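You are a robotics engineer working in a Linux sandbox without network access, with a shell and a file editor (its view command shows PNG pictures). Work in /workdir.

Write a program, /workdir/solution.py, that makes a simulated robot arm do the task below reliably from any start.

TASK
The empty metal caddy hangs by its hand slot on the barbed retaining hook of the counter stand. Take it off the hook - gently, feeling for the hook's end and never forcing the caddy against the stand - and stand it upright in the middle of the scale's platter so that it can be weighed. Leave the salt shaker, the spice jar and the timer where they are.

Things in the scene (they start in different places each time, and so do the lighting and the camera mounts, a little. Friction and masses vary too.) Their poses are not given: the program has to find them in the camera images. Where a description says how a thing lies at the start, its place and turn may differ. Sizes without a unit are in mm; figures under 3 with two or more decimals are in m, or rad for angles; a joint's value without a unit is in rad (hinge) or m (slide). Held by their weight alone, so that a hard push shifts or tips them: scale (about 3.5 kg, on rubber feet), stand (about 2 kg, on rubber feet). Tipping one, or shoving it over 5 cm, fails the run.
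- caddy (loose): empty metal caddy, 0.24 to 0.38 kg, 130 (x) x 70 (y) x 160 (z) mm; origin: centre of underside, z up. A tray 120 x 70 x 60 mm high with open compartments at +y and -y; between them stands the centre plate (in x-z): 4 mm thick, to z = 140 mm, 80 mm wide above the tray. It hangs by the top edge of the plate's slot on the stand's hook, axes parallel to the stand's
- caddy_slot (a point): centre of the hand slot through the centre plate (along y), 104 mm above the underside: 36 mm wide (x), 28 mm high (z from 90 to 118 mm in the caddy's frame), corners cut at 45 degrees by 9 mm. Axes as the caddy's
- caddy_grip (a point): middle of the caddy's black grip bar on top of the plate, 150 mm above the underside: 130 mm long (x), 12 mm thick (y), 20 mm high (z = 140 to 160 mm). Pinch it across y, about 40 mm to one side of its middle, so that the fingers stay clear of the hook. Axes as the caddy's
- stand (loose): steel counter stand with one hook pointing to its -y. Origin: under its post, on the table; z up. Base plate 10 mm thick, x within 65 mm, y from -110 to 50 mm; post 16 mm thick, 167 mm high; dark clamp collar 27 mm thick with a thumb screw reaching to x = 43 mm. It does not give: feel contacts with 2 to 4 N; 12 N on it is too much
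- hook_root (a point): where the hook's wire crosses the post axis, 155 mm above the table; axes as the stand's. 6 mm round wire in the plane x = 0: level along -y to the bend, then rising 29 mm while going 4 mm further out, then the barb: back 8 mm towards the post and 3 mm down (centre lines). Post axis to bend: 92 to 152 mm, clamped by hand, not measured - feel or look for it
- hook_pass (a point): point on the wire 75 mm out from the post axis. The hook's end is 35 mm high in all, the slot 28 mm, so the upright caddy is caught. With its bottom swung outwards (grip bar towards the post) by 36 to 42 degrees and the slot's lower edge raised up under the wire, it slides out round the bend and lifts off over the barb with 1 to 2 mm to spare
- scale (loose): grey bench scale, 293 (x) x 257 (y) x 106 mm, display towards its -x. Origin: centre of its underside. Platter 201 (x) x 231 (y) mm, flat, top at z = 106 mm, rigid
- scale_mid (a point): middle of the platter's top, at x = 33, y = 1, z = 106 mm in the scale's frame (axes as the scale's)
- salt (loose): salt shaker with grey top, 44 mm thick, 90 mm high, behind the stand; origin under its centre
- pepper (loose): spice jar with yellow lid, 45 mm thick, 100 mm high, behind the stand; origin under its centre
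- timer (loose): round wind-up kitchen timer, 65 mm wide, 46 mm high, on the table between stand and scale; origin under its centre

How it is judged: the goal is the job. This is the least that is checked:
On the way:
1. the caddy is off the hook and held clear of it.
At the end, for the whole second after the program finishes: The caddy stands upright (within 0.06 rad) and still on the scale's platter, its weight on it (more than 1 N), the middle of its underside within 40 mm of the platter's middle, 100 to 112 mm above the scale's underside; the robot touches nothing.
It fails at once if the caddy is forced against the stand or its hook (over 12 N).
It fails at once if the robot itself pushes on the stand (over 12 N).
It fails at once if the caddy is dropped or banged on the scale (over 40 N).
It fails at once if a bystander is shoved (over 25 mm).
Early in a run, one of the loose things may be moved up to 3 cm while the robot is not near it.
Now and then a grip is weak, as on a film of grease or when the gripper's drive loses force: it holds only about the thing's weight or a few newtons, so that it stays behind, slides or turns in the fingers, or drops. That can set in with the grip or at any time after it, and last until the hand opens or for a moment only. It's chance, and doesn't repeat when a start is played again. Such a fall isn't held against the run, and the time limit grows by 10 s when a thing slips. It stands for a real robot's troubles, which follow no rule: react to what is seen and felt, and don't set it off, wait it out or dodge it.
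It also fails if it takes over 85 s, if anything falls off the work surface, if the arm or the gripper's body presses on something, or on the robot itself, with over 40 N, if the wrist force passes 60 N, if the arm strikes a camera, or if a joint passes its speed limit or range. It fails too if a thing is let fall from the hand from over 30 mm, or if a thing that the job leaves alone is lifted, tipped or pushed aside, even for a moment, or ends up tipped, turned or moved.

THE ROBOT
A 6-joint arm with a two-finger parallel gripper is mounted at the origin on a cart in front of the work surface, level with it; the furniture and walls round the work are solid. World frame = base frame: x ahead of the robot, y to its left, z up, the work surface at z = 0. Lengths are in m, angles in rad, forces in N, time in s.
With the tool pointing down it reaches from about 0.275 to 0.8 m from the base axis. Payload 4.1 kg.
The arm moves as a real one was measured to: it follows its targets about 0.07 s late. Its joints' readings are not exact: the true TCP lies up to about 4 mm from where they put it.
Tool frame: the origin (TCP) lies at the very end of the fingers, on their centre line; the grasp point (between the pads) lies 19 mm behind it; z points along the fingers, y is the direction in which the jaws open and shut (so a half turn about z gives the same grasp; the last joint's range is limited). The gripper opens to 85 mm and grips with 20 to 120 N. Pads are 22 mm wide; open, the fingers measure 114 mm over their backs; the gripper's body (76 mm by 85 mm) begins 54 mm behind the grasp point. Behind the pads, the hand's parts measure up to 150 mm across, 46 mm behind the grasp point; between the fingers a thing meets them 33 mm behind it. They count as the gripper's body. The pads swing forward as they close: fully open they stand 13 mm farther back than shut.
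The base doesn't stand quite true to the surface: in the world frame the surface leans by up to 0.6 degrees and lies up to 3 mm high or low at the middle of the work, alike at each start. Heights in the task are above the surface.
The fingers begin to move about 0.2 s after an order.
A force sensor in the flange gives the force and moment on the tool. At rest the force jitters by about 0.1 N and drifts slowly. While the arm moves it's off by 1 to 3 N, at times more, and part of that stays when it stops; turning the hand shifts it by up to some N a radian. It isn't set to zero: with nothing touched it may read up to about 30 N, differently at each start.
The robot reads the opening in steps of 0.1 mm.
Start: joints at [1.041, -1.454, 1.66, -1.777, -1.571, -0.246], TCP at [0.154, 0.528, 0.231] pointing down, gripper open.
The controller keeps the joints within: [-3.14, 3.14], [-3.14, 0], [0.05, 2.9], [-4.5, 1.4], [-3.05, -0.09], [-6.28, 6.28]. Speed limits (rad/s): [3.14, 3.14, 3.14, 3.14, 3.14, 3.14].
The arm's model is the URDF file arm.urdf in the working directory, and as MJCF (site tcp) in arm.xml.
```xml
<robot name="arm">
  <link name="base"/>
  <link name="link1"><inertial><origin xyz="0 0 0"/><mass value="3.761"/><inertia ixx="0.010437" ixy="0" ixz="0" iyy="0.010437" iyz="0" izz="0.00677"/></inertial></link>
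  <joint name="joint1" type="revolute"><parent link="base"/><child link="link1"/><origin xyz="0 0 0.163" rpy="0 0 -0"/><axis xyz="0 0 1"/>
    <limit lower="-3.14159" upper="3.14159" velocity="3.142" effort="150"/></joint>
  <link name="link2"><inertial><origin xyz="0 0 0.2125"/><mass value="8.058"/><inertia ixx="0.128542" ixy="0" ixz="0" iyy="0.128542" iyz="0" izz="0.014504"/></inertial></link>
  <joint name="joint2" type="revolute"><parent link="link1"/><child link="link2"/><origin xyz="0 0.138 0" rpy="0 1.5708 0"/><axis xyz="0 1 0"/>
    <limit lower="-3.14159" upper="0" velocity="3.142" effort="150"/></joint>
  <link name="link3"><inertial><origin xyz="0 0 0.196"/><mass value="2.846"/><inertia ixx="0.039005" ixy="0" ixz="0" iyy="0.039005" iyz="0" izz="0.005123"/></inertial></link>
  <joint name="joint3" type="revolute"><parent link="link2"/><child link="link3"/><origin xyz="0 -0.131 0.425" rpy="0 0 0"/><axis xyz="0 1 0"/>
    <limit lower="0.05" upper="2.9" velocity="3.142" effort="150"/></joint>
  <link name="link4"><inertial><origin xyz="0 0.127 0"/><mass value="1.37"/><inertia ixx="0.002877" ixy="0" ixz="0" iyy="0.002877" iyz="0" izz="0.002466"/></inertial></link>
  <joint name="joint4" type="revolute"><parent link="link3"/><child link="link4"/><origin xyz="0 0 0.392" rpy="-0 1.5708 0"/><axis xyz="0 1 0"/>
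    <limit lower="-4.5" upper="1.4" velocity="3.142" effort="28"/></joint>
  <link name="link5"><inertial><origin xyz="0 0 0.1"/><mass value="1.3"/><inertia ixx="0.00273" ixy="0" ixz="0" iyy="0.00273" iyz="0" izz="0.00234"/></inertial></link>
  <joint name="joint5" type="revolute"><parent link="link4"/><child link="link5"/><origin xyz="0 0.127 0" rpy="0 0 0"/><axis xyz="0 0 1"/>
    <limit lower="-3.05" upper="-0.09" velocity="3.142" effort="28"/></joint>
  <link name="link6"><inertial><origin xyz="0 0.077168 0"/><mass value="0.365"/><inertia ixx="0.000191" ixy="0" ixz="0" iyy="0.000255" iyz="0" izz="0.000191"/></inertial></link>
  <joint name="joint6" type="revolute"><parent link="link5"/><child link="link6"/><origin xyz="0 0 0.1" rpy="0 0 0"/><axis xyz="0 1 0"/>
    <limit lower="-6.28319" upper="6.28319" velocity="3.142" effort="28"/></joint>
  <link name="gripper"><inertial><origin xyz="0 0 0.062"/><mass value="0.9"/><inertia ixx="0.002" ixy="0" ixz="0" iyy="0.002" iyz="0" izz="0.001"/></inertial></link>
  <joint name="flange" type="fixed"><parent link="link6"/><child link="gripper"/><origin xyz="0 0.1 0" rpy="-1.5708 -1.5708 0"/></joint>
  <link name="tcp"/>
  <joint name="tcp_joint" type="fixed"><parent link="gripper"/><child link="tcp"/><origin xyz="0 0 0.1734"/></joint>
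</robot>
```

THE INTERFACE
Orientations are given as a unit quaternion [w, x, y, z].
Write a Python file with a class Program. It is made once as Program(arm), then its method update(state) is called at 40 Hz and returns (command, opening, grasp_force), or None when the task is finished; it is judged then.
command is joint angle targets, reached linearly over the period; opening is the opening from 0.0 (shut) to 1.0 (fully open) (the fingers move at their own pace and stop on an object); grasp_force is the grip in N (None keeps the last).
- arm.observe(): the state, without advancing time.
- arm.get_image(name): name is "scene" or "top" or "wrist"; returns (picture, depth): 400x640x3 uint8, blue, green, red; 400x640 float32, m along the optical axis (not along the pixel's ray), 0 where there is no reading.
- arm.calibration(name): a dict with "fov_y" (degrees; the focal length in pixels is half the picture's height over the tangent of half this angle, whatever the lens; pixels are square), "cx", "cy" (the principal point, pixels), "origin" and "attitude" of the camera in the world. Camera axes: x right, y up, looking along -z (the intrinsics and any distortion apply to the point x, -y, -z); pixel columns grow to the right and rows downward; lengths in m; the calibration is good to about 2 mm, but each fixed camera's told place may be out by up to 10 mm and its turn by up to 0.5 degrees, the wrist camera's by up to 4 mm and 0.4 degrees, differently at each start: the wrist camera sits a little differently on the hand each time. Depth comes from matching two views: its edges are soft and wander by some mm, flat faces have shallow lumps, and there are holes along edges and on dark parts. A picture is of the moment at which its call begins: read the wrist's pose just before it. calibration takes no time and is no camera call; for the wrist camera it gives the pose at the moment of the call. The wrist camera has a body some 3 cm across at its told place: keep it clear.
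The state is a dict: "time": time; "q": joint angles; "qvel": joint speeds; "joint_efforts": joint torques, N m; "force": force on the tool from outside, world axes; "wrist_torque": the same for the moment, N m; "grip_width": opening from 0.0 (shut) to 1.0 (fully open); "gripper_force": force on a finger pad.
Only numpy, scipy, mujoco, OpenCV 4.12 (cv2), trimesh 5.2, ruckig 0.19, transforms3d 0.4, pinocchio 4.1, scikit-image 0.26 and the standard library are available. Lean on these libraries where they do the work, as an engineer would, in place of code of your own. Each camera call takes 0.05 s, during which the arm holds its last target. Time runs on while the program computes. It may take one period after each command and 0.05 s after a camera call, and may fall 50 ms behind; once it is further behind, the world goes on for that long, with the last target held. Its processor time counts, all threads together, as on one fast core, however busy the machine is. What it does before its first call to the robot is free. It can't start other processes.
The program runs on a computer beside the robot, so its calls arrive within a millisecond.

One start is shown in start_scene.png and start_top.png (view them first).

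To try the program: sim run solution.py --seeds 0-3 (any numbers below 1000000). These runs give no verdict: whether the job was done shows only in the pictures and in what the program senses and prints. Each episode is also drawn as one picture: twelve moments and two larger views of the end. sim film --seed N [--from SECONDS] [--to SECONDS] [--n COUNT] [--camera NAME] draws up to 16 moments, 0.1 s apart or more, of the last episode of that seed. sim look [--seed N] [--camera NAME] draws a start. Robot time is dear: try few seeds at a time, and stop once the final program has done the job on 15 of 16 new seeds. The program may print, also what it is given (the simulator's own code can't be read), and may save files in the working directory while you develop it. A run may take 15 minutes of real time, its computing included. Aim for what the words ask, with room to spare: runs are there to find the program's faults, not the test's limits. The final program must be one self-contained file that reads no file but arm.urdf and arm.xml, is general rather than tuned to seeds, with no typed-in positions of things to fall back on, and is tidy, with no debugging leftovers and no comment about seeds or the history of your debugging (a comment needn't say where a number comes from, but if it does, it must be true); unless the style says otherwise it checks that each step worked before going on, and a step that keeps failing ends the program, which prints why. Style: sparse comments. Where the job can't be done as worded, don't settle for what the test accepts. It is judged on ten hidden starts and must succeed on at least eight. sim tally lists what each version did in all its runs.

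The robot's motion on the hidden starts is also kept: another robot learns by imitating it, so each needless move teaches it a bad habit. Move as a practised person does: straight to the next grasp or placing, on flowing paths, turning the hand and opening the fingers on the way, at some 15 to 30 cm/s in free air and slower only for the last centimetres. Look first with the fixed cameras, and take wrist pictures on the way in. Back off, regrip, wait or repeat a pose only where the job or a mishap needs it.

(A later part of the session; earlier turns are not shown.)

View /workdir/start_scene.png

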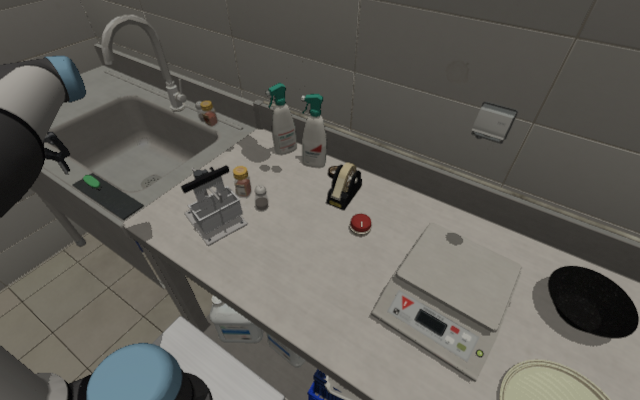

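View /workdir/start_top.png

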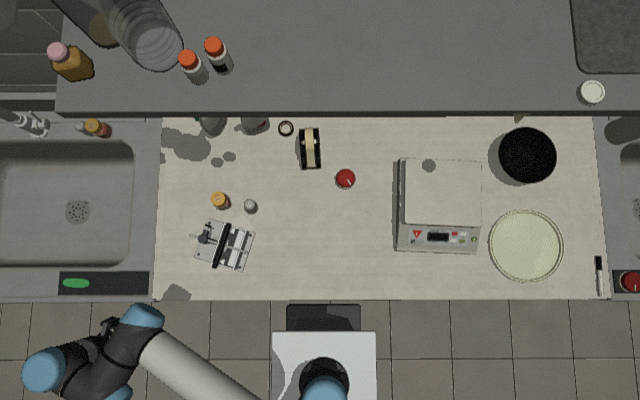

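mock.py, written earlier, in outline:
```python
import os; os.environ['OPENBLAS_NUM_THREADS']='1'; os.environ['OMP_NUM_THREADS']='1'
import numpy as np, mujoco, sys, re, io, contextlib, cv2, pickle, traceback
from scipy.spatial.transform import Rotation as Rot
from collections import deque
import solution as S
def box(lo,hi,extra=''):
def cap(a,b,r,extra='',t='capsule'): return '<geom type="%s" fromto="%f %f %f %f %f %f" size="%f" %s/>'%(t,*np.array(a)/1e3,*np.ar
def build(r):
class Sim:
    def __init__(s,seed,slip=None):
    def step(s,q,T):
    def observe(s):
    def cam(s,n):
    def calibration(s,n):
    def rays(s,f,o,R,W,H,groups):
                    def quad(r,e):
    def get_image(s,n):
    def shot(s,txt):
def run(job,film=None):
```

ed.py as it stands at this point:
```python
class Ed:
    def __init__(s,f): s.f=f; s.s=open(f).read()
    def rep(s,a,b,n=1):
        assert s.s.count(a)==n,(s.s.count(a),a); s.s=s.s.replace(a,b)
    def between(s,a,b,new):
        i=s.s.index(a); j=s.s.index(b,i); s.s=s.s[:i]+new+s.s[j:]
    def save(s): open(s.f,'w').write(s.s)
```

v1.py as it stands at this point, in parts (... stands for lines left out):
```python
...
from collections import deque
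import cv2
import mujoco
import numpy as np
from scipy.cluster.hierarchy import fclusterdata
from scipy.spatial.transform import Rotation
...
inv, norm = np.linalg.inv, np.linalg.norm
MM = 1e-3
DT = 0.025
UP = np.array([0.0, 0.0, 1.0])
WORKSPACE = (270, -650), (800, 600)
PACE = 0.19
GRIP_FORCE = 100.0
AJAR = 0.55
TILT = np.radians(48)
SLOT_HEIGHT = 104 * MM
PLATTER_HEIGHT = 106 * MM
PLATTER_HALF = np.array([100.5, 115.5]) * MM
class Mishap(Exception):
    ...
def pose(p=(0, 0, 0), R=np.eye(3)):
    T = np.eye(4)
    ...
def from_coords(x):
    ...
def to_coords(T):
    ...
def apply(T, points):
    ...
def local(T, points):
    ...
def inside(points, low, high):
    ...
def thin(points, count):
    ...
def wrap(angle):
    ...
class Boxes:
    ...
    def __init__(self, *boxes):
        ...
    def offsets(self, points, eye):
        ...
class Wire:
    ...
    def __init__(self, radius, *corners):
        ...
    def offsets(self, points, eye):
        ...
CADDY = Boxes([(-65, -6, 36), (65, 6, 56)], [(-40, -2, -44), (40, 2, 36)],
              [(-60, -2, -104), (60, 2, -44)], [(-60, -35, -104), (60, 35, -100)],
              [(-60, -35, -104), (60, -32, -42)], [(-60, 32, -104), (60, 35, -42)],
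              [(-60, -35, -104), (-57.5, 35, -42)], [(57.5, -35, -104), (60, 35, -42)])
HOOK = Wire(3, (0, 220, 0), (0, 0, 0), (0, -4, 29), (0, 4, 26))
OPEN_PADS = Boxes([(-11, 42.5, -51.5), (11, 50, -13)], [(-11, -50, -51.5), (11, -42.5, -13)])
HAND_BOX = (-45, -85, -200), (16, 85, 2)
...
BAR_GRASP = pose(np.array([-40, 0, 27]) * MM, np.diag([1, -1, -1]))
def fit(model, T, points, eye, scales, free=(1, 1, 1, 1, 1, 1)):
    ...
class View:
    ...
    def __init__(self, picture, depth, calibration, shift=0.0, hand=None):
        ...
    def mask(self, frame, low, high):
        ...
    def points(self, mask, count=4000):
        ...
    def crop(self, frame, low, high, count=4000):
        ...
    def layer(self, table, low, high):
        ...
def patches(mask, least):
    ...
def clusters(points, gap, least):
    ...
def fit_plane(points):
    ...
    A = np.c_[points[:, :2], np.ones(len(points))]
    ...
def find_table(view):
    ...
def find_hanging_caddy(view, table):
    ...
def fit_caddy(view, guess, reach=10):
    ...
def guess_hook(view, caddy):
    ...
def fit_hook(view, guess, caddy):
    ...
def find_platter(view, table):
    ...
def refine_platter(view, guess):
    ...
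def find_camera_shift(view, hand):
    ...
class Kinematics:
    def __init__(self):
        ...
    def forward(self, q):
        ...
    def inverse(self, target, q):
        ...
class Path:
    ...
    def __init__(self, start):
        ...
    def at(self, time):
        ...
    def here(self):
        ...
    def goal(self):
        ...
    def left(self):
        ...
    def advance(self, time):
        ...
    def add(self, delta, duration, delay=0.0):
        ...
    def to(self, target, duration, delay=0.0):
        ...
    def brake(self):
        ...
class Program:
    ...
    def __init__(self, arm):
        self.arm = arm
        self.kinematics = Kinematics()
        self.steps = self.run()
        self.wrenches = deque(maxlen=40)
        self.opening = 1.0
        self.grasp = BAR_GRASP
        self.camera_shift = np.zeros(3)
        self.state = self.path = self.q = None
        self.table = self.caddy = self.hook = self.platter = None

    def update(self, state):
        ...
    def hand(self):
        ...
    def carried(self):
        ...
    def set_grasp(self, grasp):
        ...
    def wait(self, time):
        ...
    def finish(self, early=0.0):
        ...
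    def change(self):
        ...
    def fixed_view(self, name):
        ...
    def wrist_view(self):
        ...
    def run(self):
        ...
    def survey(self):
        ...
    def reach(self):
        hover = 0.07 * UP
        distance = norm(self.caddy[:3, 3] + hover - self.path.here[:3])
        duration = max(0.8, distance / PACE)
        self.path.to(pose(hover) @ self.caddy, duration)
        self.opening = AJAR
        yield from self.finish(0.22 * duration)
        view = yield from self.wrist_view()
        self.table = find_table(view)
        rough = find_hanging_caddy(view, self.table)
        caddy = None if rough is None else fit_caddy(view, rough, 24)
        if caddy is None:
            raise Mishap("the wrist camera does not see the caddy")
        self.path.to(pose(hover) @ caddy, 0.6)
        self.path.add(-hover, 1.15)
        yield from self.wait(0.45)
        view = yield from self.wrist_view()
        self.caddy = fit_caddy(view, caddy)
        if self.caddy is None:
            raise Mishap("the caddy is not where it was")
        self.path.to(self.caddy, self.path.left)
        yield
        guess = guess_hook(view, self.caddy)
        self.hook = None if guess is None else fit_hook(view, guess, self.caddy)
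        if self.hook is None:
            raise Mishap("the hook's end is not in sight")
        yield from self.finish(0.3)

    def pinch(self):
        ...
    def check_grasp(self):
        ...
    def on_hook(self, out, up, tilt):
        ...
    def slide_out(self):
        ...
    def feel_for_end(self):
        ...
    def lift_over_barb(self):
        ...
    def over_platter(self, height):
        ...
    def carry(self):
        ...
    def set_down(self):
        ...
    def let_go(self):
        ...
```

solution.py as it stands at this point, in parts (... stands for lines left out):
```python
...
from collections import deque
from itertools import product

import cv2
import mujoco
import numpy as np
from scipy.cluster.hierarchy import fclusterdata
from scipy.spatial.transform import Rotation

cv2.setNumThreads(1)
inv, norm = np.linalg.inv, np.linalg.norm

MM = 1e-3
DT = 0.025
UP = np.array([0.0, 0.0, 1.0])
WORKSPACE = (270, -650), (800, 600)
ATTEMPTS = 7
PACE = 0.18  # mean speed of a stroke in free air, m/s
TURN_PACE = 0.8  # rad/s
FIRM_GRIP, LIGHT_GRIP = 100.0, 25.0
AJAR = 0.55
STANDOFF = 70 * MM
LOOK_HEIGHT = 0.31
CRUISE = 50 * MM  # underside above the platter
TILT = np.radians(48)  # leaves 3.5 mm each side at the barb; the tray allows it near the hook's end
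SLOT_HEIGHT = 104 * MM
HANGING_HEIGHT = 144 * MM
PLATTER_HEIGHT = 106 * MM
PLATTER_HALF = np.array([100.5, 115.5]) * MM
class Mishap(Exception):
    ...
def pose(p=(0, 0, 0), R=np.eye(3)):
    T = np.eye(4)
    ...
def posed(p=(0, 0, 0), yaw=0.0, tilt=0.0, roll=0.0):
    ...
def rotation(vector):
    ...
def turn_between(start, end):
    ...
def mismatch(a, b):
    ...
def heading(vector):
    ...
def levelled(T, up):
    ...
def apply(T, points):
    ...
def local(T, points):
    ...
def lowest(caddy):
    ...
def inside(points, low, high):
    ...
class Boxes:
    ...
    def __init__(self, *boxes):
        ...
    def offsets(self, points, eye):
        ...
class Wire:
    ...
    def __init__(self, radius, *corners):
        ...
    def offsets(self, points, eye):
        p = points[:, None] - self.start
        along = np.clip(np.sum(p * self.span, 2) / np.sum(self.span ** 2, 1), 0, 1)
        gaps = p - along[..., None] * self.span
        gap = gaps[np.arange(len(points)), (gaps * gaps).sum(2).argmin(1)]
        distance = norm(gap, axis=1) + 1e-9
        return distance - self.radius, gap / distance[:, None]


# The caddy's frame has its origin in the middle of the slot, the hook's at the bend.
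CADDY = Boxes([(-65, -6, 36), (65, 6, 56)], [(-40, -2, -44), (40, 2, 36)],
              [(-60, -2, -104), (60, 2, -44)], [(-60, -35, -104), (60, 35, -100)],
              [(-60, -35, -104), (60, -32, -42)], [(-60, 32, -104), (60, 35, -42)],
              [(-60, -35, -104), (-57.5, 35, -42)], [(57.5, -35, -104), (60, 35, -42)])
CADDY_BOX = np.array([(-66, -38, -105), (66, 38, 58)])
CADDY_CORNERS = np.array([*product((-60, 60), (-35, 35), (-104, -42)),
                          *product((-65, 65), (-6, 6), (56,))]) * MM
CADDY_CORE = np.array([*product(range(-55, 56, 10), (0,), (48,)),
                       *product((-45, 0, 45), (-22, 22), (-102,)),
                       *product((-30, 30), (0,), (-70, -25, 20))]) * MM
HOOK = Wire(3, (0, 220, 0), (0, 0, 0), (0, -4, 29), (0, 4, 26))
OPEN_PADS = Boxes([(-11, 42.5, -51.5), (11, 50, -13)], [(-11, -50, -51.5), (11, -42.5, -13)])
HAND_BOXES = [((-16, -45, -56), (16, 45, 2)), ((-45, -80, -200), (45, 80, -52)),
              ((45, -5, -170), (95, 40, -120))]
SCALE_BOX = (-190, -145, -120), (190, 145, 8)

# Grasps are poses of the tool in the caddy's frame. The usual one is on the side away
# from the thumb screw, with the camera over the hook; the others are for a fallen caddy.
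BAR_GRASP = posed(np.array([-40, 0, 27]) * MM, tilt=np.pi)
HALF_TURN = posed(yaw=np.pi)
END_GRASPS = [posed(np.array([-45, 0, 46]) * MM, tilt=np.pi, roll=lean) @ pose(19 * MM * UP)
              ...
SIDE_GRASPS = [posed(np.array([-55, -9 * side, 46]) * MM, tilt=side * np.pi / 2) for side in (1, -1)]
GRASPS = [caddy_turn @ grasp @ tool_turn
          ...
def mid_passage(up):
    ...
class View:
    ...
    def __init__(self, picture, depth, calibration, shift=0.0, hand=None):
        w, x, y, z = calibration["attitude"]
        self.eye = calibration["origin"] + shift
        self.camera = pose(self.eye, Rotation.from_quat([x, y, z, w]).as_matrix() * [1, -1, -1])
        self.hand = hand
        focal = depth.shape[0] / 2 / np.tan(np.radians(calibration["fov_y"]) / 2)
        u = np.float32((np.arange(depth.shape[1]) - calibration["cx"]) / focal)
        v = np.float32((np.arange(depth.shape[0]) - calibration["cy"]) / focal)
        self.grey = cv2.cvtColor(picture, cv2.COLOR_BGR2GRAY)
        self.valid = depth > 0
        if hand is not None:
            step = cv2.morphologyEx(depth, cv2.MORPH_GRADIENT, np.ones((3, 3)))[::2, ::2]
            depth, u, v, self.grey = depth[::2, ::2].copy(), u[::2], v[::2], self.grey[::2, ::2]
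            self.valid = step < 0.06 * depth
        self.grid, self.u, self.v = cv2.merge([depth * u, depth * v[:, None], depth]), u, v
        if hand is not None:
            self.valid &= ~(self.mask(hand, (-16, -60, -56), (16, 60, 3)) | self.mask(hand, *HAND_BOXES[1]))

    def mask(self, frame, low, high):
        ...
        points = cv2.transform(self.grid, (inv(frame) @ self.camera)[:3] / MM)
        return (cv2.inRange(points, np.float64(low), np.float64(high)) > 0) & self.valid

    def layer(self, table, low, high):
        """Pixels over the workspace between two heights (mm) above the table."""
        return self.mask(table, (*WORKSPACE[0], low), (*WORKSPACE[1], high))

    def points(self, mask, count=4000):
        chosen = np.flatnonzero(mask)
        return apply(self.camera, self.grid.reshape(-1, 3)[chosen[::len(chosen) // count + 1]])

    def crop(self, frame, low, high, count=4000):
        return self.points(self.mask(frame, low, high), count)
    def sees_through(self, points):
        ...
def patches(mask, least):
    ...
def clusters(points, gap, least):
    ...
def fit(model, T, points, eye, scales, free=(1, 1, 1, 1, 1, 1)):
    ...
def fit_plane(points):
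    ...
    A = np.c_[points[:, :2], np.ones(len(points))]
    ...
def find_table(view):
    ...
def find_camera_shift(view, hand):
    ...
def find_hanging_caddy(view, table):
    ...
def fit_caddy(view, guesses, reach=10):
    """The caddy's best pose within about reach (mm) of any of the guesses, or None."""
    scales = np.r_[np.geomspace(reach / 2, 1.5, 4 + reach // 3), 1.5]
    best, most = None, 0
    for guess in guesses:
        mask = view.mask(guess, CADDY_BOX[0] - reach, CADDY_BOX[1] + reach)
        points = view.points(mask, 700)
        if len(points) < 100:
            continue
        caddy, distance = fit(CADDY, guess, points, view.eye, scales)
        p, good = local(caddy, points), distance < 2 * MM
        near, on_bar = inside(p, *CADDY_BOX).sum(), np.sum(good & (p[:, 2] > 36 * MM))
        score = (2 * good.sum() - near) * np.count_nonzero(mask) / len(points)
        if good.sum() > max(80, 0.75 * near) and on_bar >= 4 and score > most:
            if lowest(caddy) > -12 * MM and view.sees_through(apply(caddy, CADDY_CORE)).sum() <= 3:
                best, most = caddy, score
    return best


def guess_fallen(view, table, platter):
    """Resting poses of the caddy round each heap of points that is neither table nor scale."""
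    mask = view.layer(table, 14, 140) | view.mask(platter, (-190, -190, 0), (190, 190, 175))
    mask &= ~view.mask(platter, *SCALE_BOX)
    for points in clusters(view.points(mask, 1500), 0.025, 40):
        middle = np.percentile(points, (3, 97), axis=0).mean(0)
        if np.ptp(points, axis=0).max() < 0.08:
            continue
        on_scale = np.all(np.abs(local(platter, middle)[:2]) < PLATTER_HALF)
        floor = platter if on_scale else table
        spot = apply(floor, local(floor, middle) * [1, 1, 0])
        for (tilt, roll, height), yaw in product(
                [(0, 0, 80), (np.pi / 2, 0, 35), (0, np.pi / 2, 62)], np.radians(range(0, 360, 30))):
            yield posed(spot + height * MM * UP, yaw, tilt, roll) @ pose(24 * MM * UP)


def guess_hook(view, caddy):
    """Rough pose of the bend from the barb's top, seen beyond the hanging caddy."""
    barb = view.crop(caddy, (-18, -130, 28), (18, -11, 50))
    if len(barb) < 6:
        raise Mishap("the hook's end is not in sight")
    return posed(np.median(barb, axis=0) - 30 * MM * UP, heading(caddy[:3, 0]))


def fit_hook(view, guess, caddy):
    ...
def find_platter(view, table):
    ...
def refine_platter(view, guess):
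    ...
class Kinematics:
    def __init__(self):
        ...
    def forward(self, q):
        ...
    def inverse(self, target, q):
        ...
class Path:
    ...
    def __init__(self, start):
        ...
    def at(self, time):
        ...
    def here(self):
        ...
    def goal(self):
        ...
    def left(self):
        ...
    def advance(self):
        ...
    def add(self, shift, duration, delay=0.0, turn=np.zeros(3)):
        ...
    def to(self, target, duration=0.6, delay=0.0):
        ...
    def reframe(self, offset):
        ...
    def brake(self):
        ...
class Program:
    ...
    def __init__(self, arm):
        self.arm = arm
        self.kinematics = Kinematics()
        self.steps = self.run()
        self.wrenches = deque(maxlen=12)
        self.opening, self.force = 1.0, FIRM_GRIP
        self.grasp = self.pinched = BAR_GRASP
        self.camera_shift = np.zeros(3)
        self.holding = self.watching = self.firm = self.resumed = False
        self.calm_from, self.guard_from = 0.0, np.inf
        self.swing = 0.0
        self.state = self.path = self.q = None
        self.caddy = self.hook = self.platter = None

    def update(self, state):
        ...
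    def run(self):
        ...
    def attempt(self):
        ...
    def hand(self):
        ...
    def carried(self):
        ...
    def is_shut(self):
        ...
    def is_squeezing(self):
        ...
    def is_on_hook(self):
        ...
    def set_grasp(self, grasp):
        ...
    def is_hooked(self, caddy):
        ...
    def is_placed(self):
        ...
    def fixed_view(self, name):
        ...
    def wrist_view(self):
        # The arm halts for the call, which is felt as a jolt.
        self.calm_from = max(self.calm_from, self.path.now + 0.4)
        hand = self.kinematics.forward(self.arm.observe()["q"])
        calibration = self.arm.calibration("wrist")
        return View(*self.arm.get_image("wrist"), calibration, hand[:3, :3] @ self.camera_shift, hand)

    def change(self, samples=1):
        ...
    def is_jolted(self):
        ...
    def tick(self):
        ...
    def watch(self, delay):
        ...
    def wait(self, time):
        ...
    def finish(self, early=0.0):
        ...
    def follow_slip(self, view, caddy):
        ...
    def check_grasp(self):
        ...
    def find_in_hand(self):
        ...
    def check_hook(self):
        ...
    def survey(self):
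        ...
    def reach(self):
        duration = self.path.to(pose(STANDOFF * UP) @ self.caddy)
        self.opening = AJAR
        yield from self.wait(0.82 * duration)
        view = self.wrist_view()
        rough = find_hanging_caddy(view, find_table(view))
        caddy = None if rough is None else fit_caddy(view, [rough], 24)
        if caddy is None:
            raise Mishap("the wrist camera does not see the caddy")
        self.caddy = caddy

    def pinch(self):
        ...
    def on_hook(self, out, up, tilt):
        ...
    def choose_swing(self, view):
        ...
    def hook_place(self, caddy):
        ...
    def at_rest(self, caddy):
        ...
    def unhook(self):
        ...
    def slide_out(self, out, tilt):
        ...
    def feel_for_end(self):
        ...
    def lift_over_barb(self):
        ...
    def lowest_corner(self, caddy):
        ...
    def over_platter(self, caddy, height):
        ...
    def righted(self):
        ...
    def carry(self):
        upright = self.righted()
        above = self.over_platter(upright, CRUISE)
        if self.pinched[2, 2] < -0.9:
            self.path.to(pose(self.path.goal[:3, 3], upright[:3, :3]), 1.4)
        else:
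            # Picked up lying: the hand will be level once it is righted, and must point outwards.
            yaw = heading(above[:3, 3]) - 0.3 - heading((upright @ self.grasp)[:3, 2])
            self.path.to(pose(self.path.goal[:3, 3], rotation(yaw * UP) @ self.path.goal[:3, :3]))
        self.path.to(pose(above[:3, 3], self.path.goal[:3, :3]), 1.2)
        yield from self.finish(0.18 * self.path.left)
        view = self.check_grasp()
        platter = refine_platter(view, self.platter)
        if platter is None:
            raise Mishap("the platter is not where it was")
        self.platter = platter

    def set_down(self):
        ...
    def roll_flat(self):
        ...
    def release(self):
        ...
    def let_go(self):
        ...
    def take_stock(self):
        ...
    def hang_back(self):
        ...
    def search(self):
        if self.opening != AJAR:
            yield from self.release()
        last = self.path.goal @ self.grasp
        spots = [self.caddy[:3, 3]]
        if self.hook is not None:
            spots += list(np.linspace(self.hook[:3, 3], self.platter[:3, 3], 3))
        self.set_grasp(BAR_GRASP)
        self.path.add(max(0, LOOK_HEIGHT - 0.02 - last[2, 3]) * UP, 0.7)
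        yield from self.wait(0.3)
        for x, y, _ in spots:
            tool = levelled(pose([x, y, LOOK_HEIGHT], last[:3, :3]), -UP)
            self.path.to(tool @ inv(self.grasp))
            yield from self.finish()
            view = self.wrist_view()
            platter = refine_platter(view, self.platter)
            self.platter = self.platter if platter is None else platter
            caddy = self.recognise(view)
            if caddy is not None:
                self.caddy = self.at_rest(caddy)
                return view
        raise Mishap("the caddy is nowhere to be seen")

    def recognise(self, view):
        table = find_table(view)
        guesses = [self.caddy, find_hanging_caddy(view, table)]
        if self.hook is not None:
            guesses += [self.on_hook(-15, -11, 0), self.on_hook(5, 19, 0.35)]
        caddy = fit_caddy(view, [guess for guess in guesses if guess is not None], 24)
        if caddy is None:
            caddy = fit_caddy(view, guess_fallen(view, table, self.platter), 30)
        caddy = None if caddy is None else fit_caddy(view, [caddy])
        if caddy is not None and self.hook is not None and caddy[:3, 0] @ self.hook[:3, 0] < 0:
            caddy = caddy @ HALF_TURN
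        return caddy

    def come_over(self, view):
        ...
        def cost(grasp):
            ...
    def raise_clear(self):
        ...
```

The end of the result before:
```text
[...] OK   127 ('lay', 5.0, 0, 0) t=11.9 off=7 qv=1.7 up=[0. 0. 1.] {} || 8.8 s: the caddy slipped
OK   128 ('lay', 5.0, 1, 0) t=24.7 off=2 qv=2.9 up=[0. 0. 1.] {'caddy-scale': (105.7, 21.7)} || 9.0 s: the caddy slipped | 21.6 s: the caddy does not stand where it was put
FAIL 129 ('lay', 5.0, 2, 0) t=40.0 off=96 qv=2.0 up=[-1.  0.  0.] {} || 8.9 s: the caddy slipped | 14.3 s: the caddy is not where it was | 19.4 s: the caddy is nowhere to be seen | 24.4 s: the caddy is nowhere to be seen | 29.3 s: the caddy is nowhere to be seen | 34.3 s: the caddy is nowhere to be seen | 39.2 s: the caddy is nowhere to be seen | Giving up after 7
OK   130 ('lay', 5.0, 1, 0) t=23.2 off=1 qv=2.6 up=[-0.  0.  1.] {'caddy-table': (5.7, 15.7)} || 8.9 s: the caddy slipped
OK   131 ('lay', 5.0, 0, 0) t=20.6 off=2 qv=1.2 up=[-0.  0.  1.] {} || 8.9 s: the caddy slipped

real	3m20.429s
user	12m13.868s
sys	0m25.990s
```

```bash
cd /workdir; cat > dbg2.py <<'E'
import mock,solution as S,numpy as np,sys,cv2,pickle,io,contextlib,multiprocessing as mp
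class Done(Exception): pass
def go(i):
    s=mock.Sim(i,('lay',5.0,[1,2,1,0][i%4],0)); out=[]
    class P(S.Program):
        def recognise(p,view):
            C=S.pose(s.d.body('caddy').xpos,s.d.body('caddy').xmat.reshape(3,3))@S.pose([0,0,.104]); out.append((view,C,p.platter.copy(),p.hook.copy()))
            if len(out)==4: raise Done
    p=P(s)
    try:
      with contextlib.redirect_stdout(io.StringIO()):
        while 1: r=p.update(s.observe()); s.o=r[1]; s.F=r[2]; s.step(r[0],.025)
    except Done: return out
if __name__=='__main__': pickle.dump(mp.Pool(4).map(go,range(100,132)),open('views.pkl','wb'))
E
python3 dbg2.py; cat > dbg3.py <<'E'
import os; os.environ['OPENBLAS_NUM_THREADS']='1'
from solution import *
import pickle,ut,time,multiprocessing as mp
V=pickle.load(open('views.pkl','rb'))
def err(c,C): return min(mismatch(c,C),mismatch(c@HALF_TURN,C))*1000
def go(i):
    o='%d %s '%(i+100,['side','end ','side','up  '][i%4])
    for v,C,pl,hk in V[i]:
        n=v.mask(C,CADDY_BOX[0]-2,CADDY_BOX[1]+2).sum(); t=fit_caddy(v,[C]); t0=time.process_time(); c=fit_caddy(v,guess_fallen(v,find_table(v),pl),30); t0=time.process_time()-t0
        o+='| n=%4d true:%s found:%s %.1fs '%(n,'  - ' if t is None else '%4.0f'%err(t,C),'  - ' if c is None else '%4.0f'%err(c,C),t0)
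    return o
if __name__=='__main__':
    print('\n'.join(mp.Pool(4).map(go,range(32))))
    T=[]
    for i in (1,5,8,9,13,15,22,25):
        for v,C,pl,hk in V[i]:
            im=ut.hm(apply(v.camera,v.grid)[...,2],v.valid,0,.25); T.append(im)
    cv2.imwrite('pics/a.png',np.vstack([np.hstack(T[i:i+4]) for i in range(0,32,4)]))
E
python3 dbg3.py
```

View /workdir/pics/a.png

```text
100 side | n=4624 true:  -  found:  -  0.9s | n= 450 true:  -  found:  -  0.4s | n=5007 true:   0 found:   1 1.2s | n=4071 true:   2 found:   7 0.4s 
101 end  | n=3291 true:   1 found:  -  1.2s | n=   0 true:  -  found:  -  0.8s | n=5255 true:   0 found:   0 0.8s | n=2968 true:  -  found:  -  0.4s 
102 side | n=2480 true:   2 found:  -  1.5s | n=2507 true:   1 found:  -  0.8s | n=2600 true:   2 found:  -  1.1s | n=3200 true:   1 found:   5 0.4s 
103 up   | n=2900 true:   0 found:   1 1.1s | n= 408 true:  -  found:  -  0.8s | n=2950 true:   0 found:   0 1.3s | n=2389 true:   0 found:   0 0.4s 
104 side | n=3940 true:  -  found:  -  1.2s | n= 420 true:  -  found:  -  0.4s | n=6392 true:   0 found:   1 1.3s | n=4702 true:   2 found:  -  0.8s 
105 end  | n=1692 true:  -  found:  -  1.3s | n=1991 true:  -  found:  -  1.1s | n=1599 true:  -  found:  -  0.8s | n=2075 true:   0 found:   1 0.8s 
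106 side | n=2295 true:   3 found:  -  2.1s | n=2221 true:   3 found:  -  2.4s | n=2285 true:   2 found:  -  2.1s | n=2734 true:   1 found:  -  0.9s 
107 up   | n= 826 true:   1 found:  -  1.2s | n= 793 true:   1 found:  -  1.1s | n=1183 true:   1 found:   1 0.4s | n=2067 true:  -  found:  -  0.4s 
108 side | n=3303 true:   3 found:  -  1.7s | n=3201 true:   3 found:  -  0.9s | n=3241 true:   3 found:  -  1.3s | n=3288 true:   1 found:  -  0.9s 
109 end  | n=2085 true:   0 found:  -  1.3s | n=2144 true:   0 found:  -  0.9s | n=2081 true:  -  found:  -  0.4s | n= 896 true:  -  found:  -  0.4s 
110 side | n=2228 true:  -  found:  -  1.2s | n=1572 true:  -  found:  -  1.1s | n=3217 true:   0 found:  -  0.4s | n=4215 true:   2 found:   2 0.4s 
111 up   | n=3801 true:   0 found:   0 1.1s | n=3304 true:  -  found:  -  0.8s | n=3757 true:   0 found:   0 1.2s | n=2012 true:   0 found:   0 0.8s 
112 side | n=3649 true:   0 found:  -  1.3s | n=1266 true:  -  found:  -  0.4s | n=4317 true:   0 found:  10 0.7s | n=4215 true:   3 found:   8 0.8s 
113 end  | n=   0 true:  -  found:  -  1.2s | n=   0 true:  -  found:  -  1.2s | n=1779 true:  -  found:  -  1.6s | n=3641 true:  -  found:  -  0.8s 
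114 side | n=5035 true:   0 found:   1 1.2s | n=1925 true:  -  found:  -  0.9s | n=4897 true:   0 found:   1 0.9s | n=3815 true:   1 found:   6 0.4s 
115 up   | n=1256 true:   0 found:  -  1.2s | n=1708 true:   0 found:  -  0.8s | n= 873 true:   0 found:  -  0.9s | n=2210 true:   0 found:  -  0.4s 
116 side | n=1013 true:  -  found:  -  1.1s | n=1532 true:   1 found:  -  0.8s | n=2278 true:   3 found:  -  0.4s | n=3396 true:   2 found:   6 0.4s 
117 end  | n=1170 true:   0 found:  -  1.3s | n= 781 true:  -  found:  -  1.2s | n=1671 true:   0 found:   4 1.1s | n=1167 true:  -  found:  -  0.4s 
118 side | n=2085 true:   2 found:   6 1.6s | n=2283 true:   2 found:  -  1.3s | n=1860 true:   2 found:  -  1.2s | n=2119 true:   0 found:  -  0.8s 
119 up   | n=1119 true:   0 found:   0 1.2s | n=1410 true:   0 found:   2 1.2s | n= 998 true:   0 found:  -  1.1s | n=1230 true:   0 found:  -  0.4s 
120 side | n=2049 true:   3 found:  -  2.0s | n=2147 true:   1 found:  -  1.6s | n=1999 true:   4 found:  -  1.9s | n=2350 true:   0 found:  -  0.8s 
121 end  | n=1856 true:   0 found:  -  1.2s | n=1424 true:  -  found:  -  0.4s | n=2801 true:   0 found:   1 0.8s | n=1794 true:  -  found:  -  0.4s 
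122 side | n=1440 true:  -  found:  -  1.2s | n=1332 true:  -  found:  -  1.2s | n=1385 true:  -  found:  -  1.2s | n=2198 true:   0 found:  -  0.4s 
123 up   | n= 622 true:  -  found:  -  1.5s | n= 952 true:   0 found:   1 1.1s | n= 600 true:  -  found:  -  1.1s | n= 596 true:  -  found:  -  0.8s 
124 side | n= 915 true:  -  found:  -  1.2s | n= 340 true:  -  found:  -  0.8s | n=1447 true:  -  found:  -  0.8s | n=3202 true:   2 found:   2 0.4s 
125 end  | n=1222 true:  -  found:  -  1.2s | n=1294 true:  -  found:  -  0.9s | n= 914 true:  -  found:  -  1.3s | n=1940 true:  -  found:  -  0.4s 
126 side | n=3322 true:   1 found:  -  1.5s | n=2748 true:   3 found:  -  1.2s | n=3054 true:   1 found:   4 1.3s | n=2625 true:   0 found:  -  0.4s 
127 up   | n=4686 true:   0 found:   0 1.2s | n=2163 true:  -  found:  -  0.8s | n=4565 true:   0 found:   0 1.3s | n=1938 true:   0 found:   3 0.9s 
128 side | n=4753 true:   1 found:  -  1.8s | n=3707 true:  -  found:  -  0.9s | n=4406 true:   1 found:  -  1.6s | n=4269 true:   2 found:   5 0.4s 
129 end  | n=3002 true:   0 found:   0 0.4s | n=3813 true:   0 found:  -  1.3s | n=3165 true:   0 found:   3 0.4s | n=4003 true:   1 found:   1 0.4s 
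130 side | n=2300 true:   3 found:  -  1.2s | n=2292 true:   1 found:   3 0.9s | n=1848 true:  -  found:  -  1.1s | n=2281 true:   0 found:  -  0.4s 
131 up   | n=3474 true:   0 found:  -  1.2s | n= 469 true:  -  found:  -  0.5s | n=4487 true:   0 found:   0 1.3s | n=1488 true:   1 found:  -  0.4s
```

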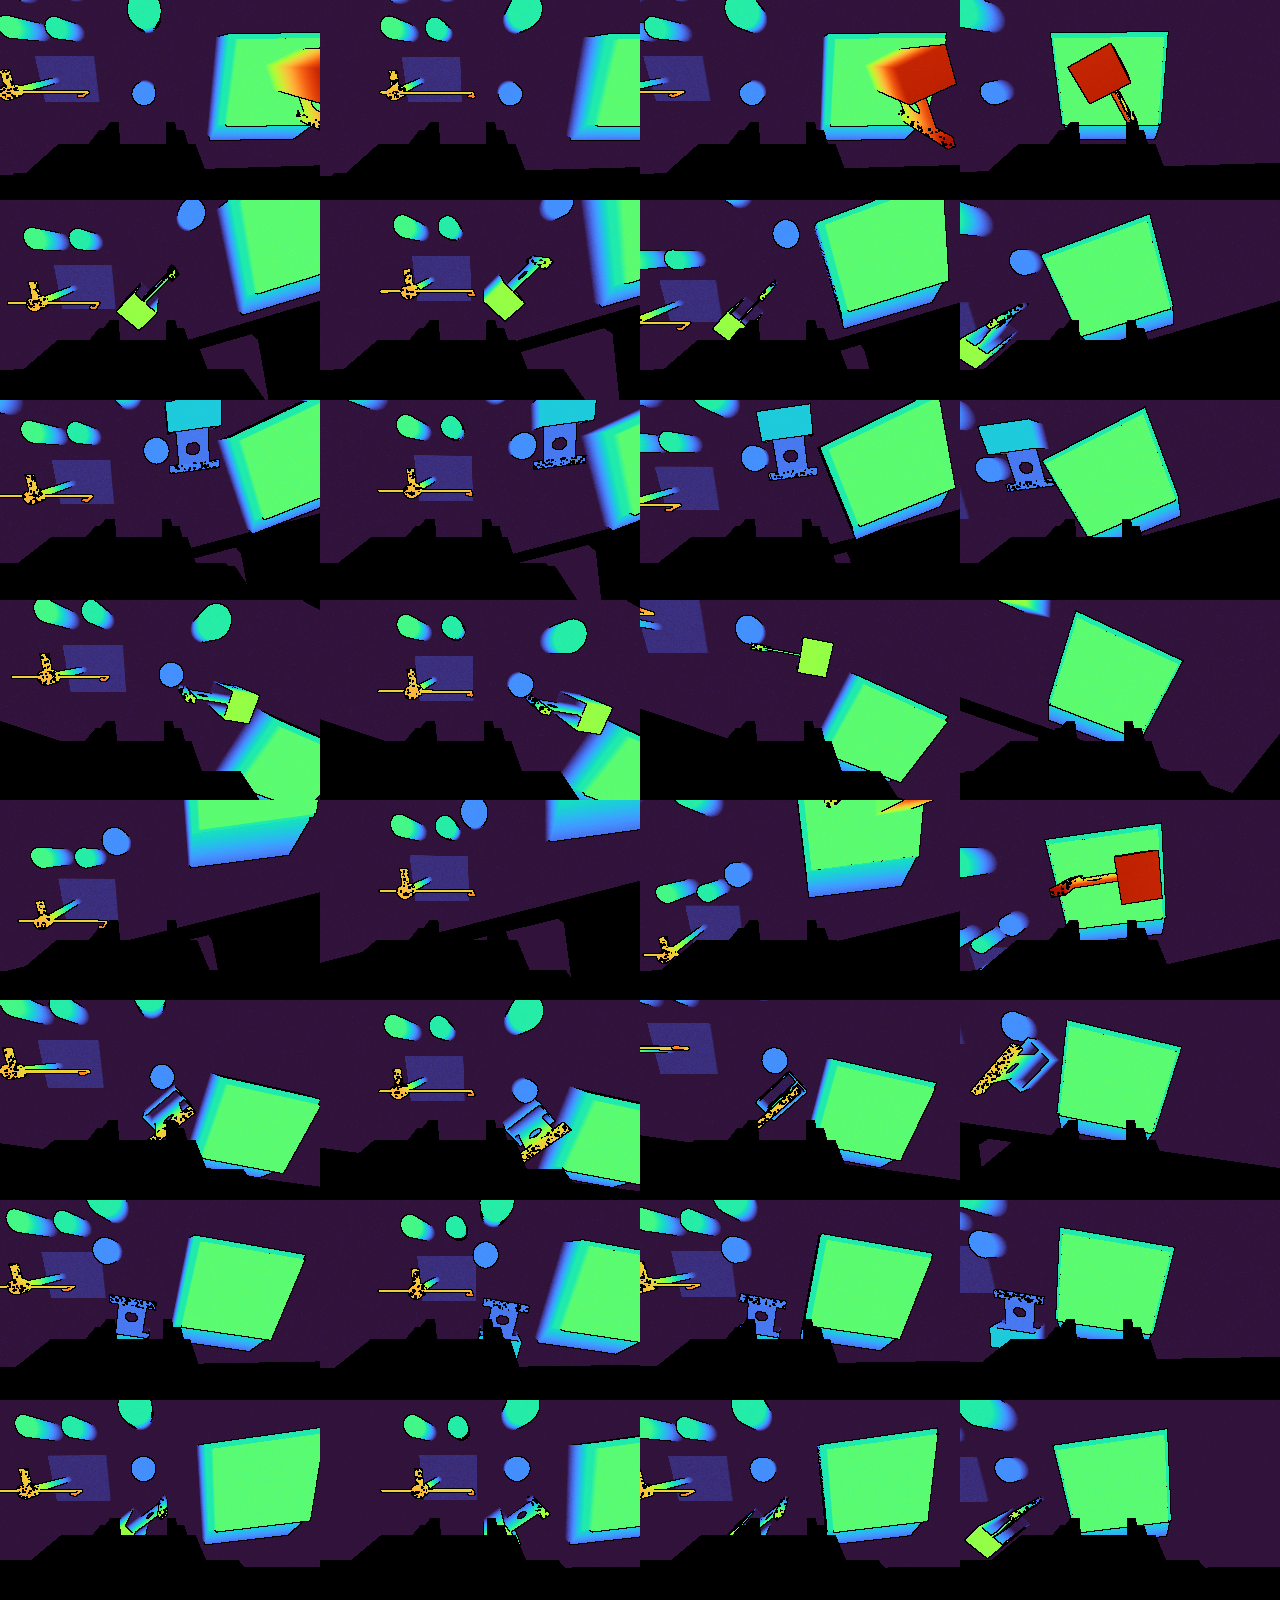

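```bash
cd /workdir; python3 - <<'E'
from ed import Ed
e=Ed('solution.py'); rep=e.rep; between=e.between
rep("from scipy.spatial.transform","from scipy.spatial import cKDTree\nfrom scipy.spatial.transform")
rep("SCALE_BOX = (-190, -145, -120), (190, 145, 8)","SCALE_BOX = (-116, -132, -120), (116, 132, 7)")
rep('''        self.valid = depth > 0
''','''        self.valid, self.ground = depth > 0, False
''')
rep('''    def points(self, mask''','''    def mark_ground(self, table, platter):
        self.ground = np.zeros_like(self.valid) | self.mask(table, (-2000, -2000, -2000), (2000, 2000, 7))
        self.ground |= self.mask(platter, *SCALE_BOX)

    def points(self, mask''')
rep("self.ground = np.zeros_like(self.valid) | self.mask","self.ground = self.mask")
rep("self.valid, self.ground = depth > 0, False","self.valid, self.ground = depth > 0, np.False_")
rep("CADDY_BOX[1] + reach)\n","CADDY_BOX[1] + reach) & ~view.ground\n")
between("def guess_fallen(","def guess_hook(",'''def guess_fallen(view, table, platter):
    """The resting poses, on table or platter, whose outline lies nearest to the seen points."""
    points = view.points(view.layer(table, 0, 280) & ~view.ground, 5000)
    if len(points) < 100:
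        return []
    spots = np.unique(np.round(local(table, points) * [1, 1, 0] / 0.016), axis=0) * 0.016
    spots = apply(table, spots)
    on_scale = np.all(np.abs(local(platter, spots)[:, :2]) < PLATTER_HALF, axis=1)
    spots[on_scale, 2] = platter[2, 3]
    tree, outline, found = cKDTree(points), np.vstack([CADDY_CORE, CADDY_CORNERS]), []
    for (tilt, roll, height), yaw in product(
            [(0, 0, 104), (np.pi / 2, 0, 35), (0, np.pi / 2, 62)], np.radians(range(0, 360, 20))):
        rest = posed(height * MM * UP, yaw, tilt, roll)
        gaps = tree.query(spots[:, None] + apply(rest, outline), distance_upper_bound=0.025)[0]
        misfit = np.minimum(gaps, 0.025).mean(1)
        found.append((misfit.min(), pose(spots[misfit.argmin()]) @ rest))
    return [caddy for _, caddy in sorted(found, key=lambda entry: entry[0])[:20]]


''')
rep('''        return View(*self.arm.get_image("wrist"), calibration, hand[:3, :3] @ self.camera_shift, hand)
''','''        view = View(*self.arm.get_image("wrist"), calibration, hand[:3, :3] @ self.camera_shift, hand)
        if self.table is not None:
            view.mark_ground(self.table, self.platter)
        return view
''')
rep("self.caddy = self.hook = self.platter = None","self.table = self.caddy = self.hook = self.platter = None")
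rep('''        rough = find_hanging_caddy(view, find_table(view))
''','''        self.table = find_table(view)
        rough = find_hanging_caddy(view, self.table)
''')
between("    def recognise(","        if self.hook is not None:",'''    def recognise(self, view):
        self.table = find_table(view)
        platter = refine_platter(view, self.platter)
        self.platter = self.platter if platter is None else platter
        view.mark_ground(self.table, self.platter)
        guesses = [self.caddy, find_hanging_caddy(view, self.table)]
''')
rep("guess_fallen(view, table, self.platter), 30)","guess_fallen(view, self.table, self.platter), 24)")
rep('''            platter = refine_platter(view, self.platter)
            self.platter = self.platter if platter is None else platter
            caddy = self.recognise''','''            caddy = self.recognise''')
e.save()
e=Ed('dbg3.py')
e.rep("        n=v.mask(","        v.mark_ground(find_table(v),pl); n=v.mask(");e.rep("pl),30)","pl),24)");e.rep("C,CADDY_BOX[0]-2,CADDY_BOX[1]+2).sum()","C,CADDY_BOX[0]+2,CADDY_BOX[1]+2).sum()"); e.save()
E
python3 dbg3.py
```

```text
100 side | n=4489 true:   0 found:   0 0.9s | n= 385 true:  -  found:  -  0.7s | n=4906 true:   0 found:   0 0.9s | n=3954 true:   0 found:   0 0.6s 
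101 end  | n=2359 true:   1 found:  -  0.8s | n=   0 true:  -  found:  -  0.7s | n=4218 true:   0 found:   0 0.8s | n=2906 true:  -  found:  -  0.6s 
102 side | n=2375 true:   0 found:   1 1.0s | n=2410 true:   0 found:   1 1.0s | n=2499 true:   0 found:   1 0.8s | n=3150 true:   0 found:   1 0.7s 
103 up   | n=2716 true:   0 found:  -  0.9s | n= 194 true:  -  found:  -  0.6s | n=2779 true:   0 found:  -  0.8s | n=2242 true:   0 found:   0 0.8s 
104 side | n=3745 true:   0 found:   0 1.0s | n= 384 true:  -  found:  -  0.7s | n=6238 true:   0 found:   0 0.9s | n=4515 true:   1 found:   1 0.7s 
105 end  | n=1625 true:   0 found:  -  0.8s | n=1927 true:   0 found:   0 0.7s | n=1534 true:   0 found:  -  0.7s | n=1993 true:   0 found:   0 0.6s 
106 side | n=1896 true:   1 found:   3 1.1s | n=1965 true:   2 found:   3 1.0s | n=1839 true:   1 found:   1 1.1s | n=2186 true:   1 found:   1 0.7s 
107 up   | n= 729 true:   1 found:  -  0.7s | n= 670 true:   1 found:  -  0.7s | n=1050 true:   1 found:   1 0.6s | n=1888 true:  -  found:  -  0.4s 
108 side | n=3150 true:   0 found:   2 0.8s | n=3043 true:   0 found:   0 0.8s | n=3114 true:   1 found:   2 1.0s | n=3154 true:   1 found:   1 0.7s 
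109 end  | n=1983 true:   0 found:   0 0.7s | n=2049 true:   0 found:   0 0.7s | n=1989 true:   0 found: 284 0.6s | n= 564 true:  -  found: 108 0.3s 
110 side | n=2150 true:   0 found:   0 0.7s | n=1505 true:   0 found:  -  0.6s | n=3104 true:   0 found:   0 0.7s | n=4022 true:   1 found:   1 0.6s 
111 up   | n=3511 true:   0 found:   0 0.7s | n=3014 true:  -  found:  -  0.7s | n=3481 true:   0 found:   0 0.7s | n=1756 true:   0 found:   0 0.7s 
112 side | n=2340 true:   0 found:   0 0.9s | n= 840 true:   0 found:  -  0.7s | n=3216 true:   0 found:   0 0.9s | n=4114 true:   1 found:   1 0.6s 
113 end  | n=   0 true:  -  found:  -  0.8s | n=   0 true:  -  found:  -  0.8s | n=1772 true:   0 found:  -  0.7s | n=3415 true:   0 found:   0 0.5s 
114 side | n=4919 true:   0 found:   0 0.8s | n=1868 true:   0 found:  -  0.7s | n=4776 true:   0 found:   0 0.9s | n=3671 true:   0 found:   0 0.6s 
115 up   | n=1137 true:   0 found:   0 0.8s | n=1646 true:   0 found:   0 0.8s | n= 746 true:   0 found:   0 0.9s | n=2042 true:   0 found:   0 0.6s 
116 side | n= 820 true:   1 found:  -  0.7s | n=1319 true:   1 found:  -  0.8s | n=1999 true:   1 found:   3 0.8s | n=2976 true:   1 found:   2 0.6s 
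117 end  | n= 840 true:   0 found:   0 0.7s | n= 556 true:  -  found:  -  0.7s | n= 947 true:   0 found:   0 0.7s | n= 184 true:  -  found: 108 0.5s 
118 side | n=1890 true:   1 found:   0 0.7s | n=2129 true:   1 found:   1 0.7s | n=1478 true:   0 found:   0 0.7s | n=1681 true:   0 found:   0 0.5s 
119 up   | n=1119 true:   0 found:   0 0.7s | n=1243 true:   0 found:   0 0.7s | n= 869 true:   0 found: 242 0.8s | n=1140 true:   0 found:   0 0.8s 
120 side | n=1590 true:   0 found:   2 0.9s | n=2026 true:   0 found:   1 1.0s | n=1540 true:   0 found:   2 1.1s | n=1616 true:   0 found:   3 0.7s 
121 end  | n=1790 true:   0 found:   0 0.8s | n=1343 true:   1 found:  -  0.8s | n=2760 true:   0 found:   0 0.6s | n=1785 true:   1 found:   1 0.4s 
122 side | n=1341 true:   1 found:   1 0.9s | n=1243 true:   0 found:   0 0.9s | n=1274 true:   0 found:   1 0.9s | n=2062 true:   0 found:   0 0.8s 
123 up   | n= 511 true:  -  found:  -  0.8s | n= 829 true:   0 found:   0 0.8s | n= 499 true:  -  found:  -  0.8s | n= 522 true:  -  found:  -  0.8s 
124 side | n= 847 true:   0 found:  -  0.6s | n= 287 true:   1 found:  -  0.5s | n=1307 true:   0 found:   0 0.6s | n=3020 true:   0 found:   0 0.5s 
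125 end  | n=1196 true:   1 found:   1 0.8s | n=1272 true:   1 found:   1 0.7s | n= 865 true:   0 found:   0 0.7s | n=1866 true:   1 found:   1 0.6s 
126 side | n=3130 true:   1 found:   3 0.9s | n=2589 true:   2 found:  -  0.8s | n=2892 true:   1 found:   1 1.0s | n=2493 true:   0 found:   0 0.6s 
127 up   | n=4511 true:   0 found:   0 0.7s | n=1893 true:  -  found:  -  0.7s | n=4379 true:   0 found:   0 0.8s | n=1698 true:   0 found:   0 0.6s 
128 side | n=3809 true:   1 found:   1 0.8s | n=2288 true:  -  found:  -  0.8s | n=3747 true:   1 found:   1 0.9s | n=3708 true:   1 found:   2 0.6s 
129 end  | n=2873 true:   0 found:   0 0.6s | n=2812 true:   0 found:   0 0.8s | n=2987 true:   0 found:   0 0.7s | n=3872 true:   0 found:   0 0.6s 
130 side | n=2207 true:   1 found:   1 1.0s | n=2191 true:   1 found:   1 0.9s | n=1730 true:   0 found:   0 0.9s | n=2172 true:   0 found:   0 0.7s 
131 up   | n=3292 true:   0 found:  -  0.9s | n= 321 true:  -  found:  -  0.7s | n=4330 true:   0 found:   0 0.8s | n=1278 true:   0 found:   0 0.6s
```

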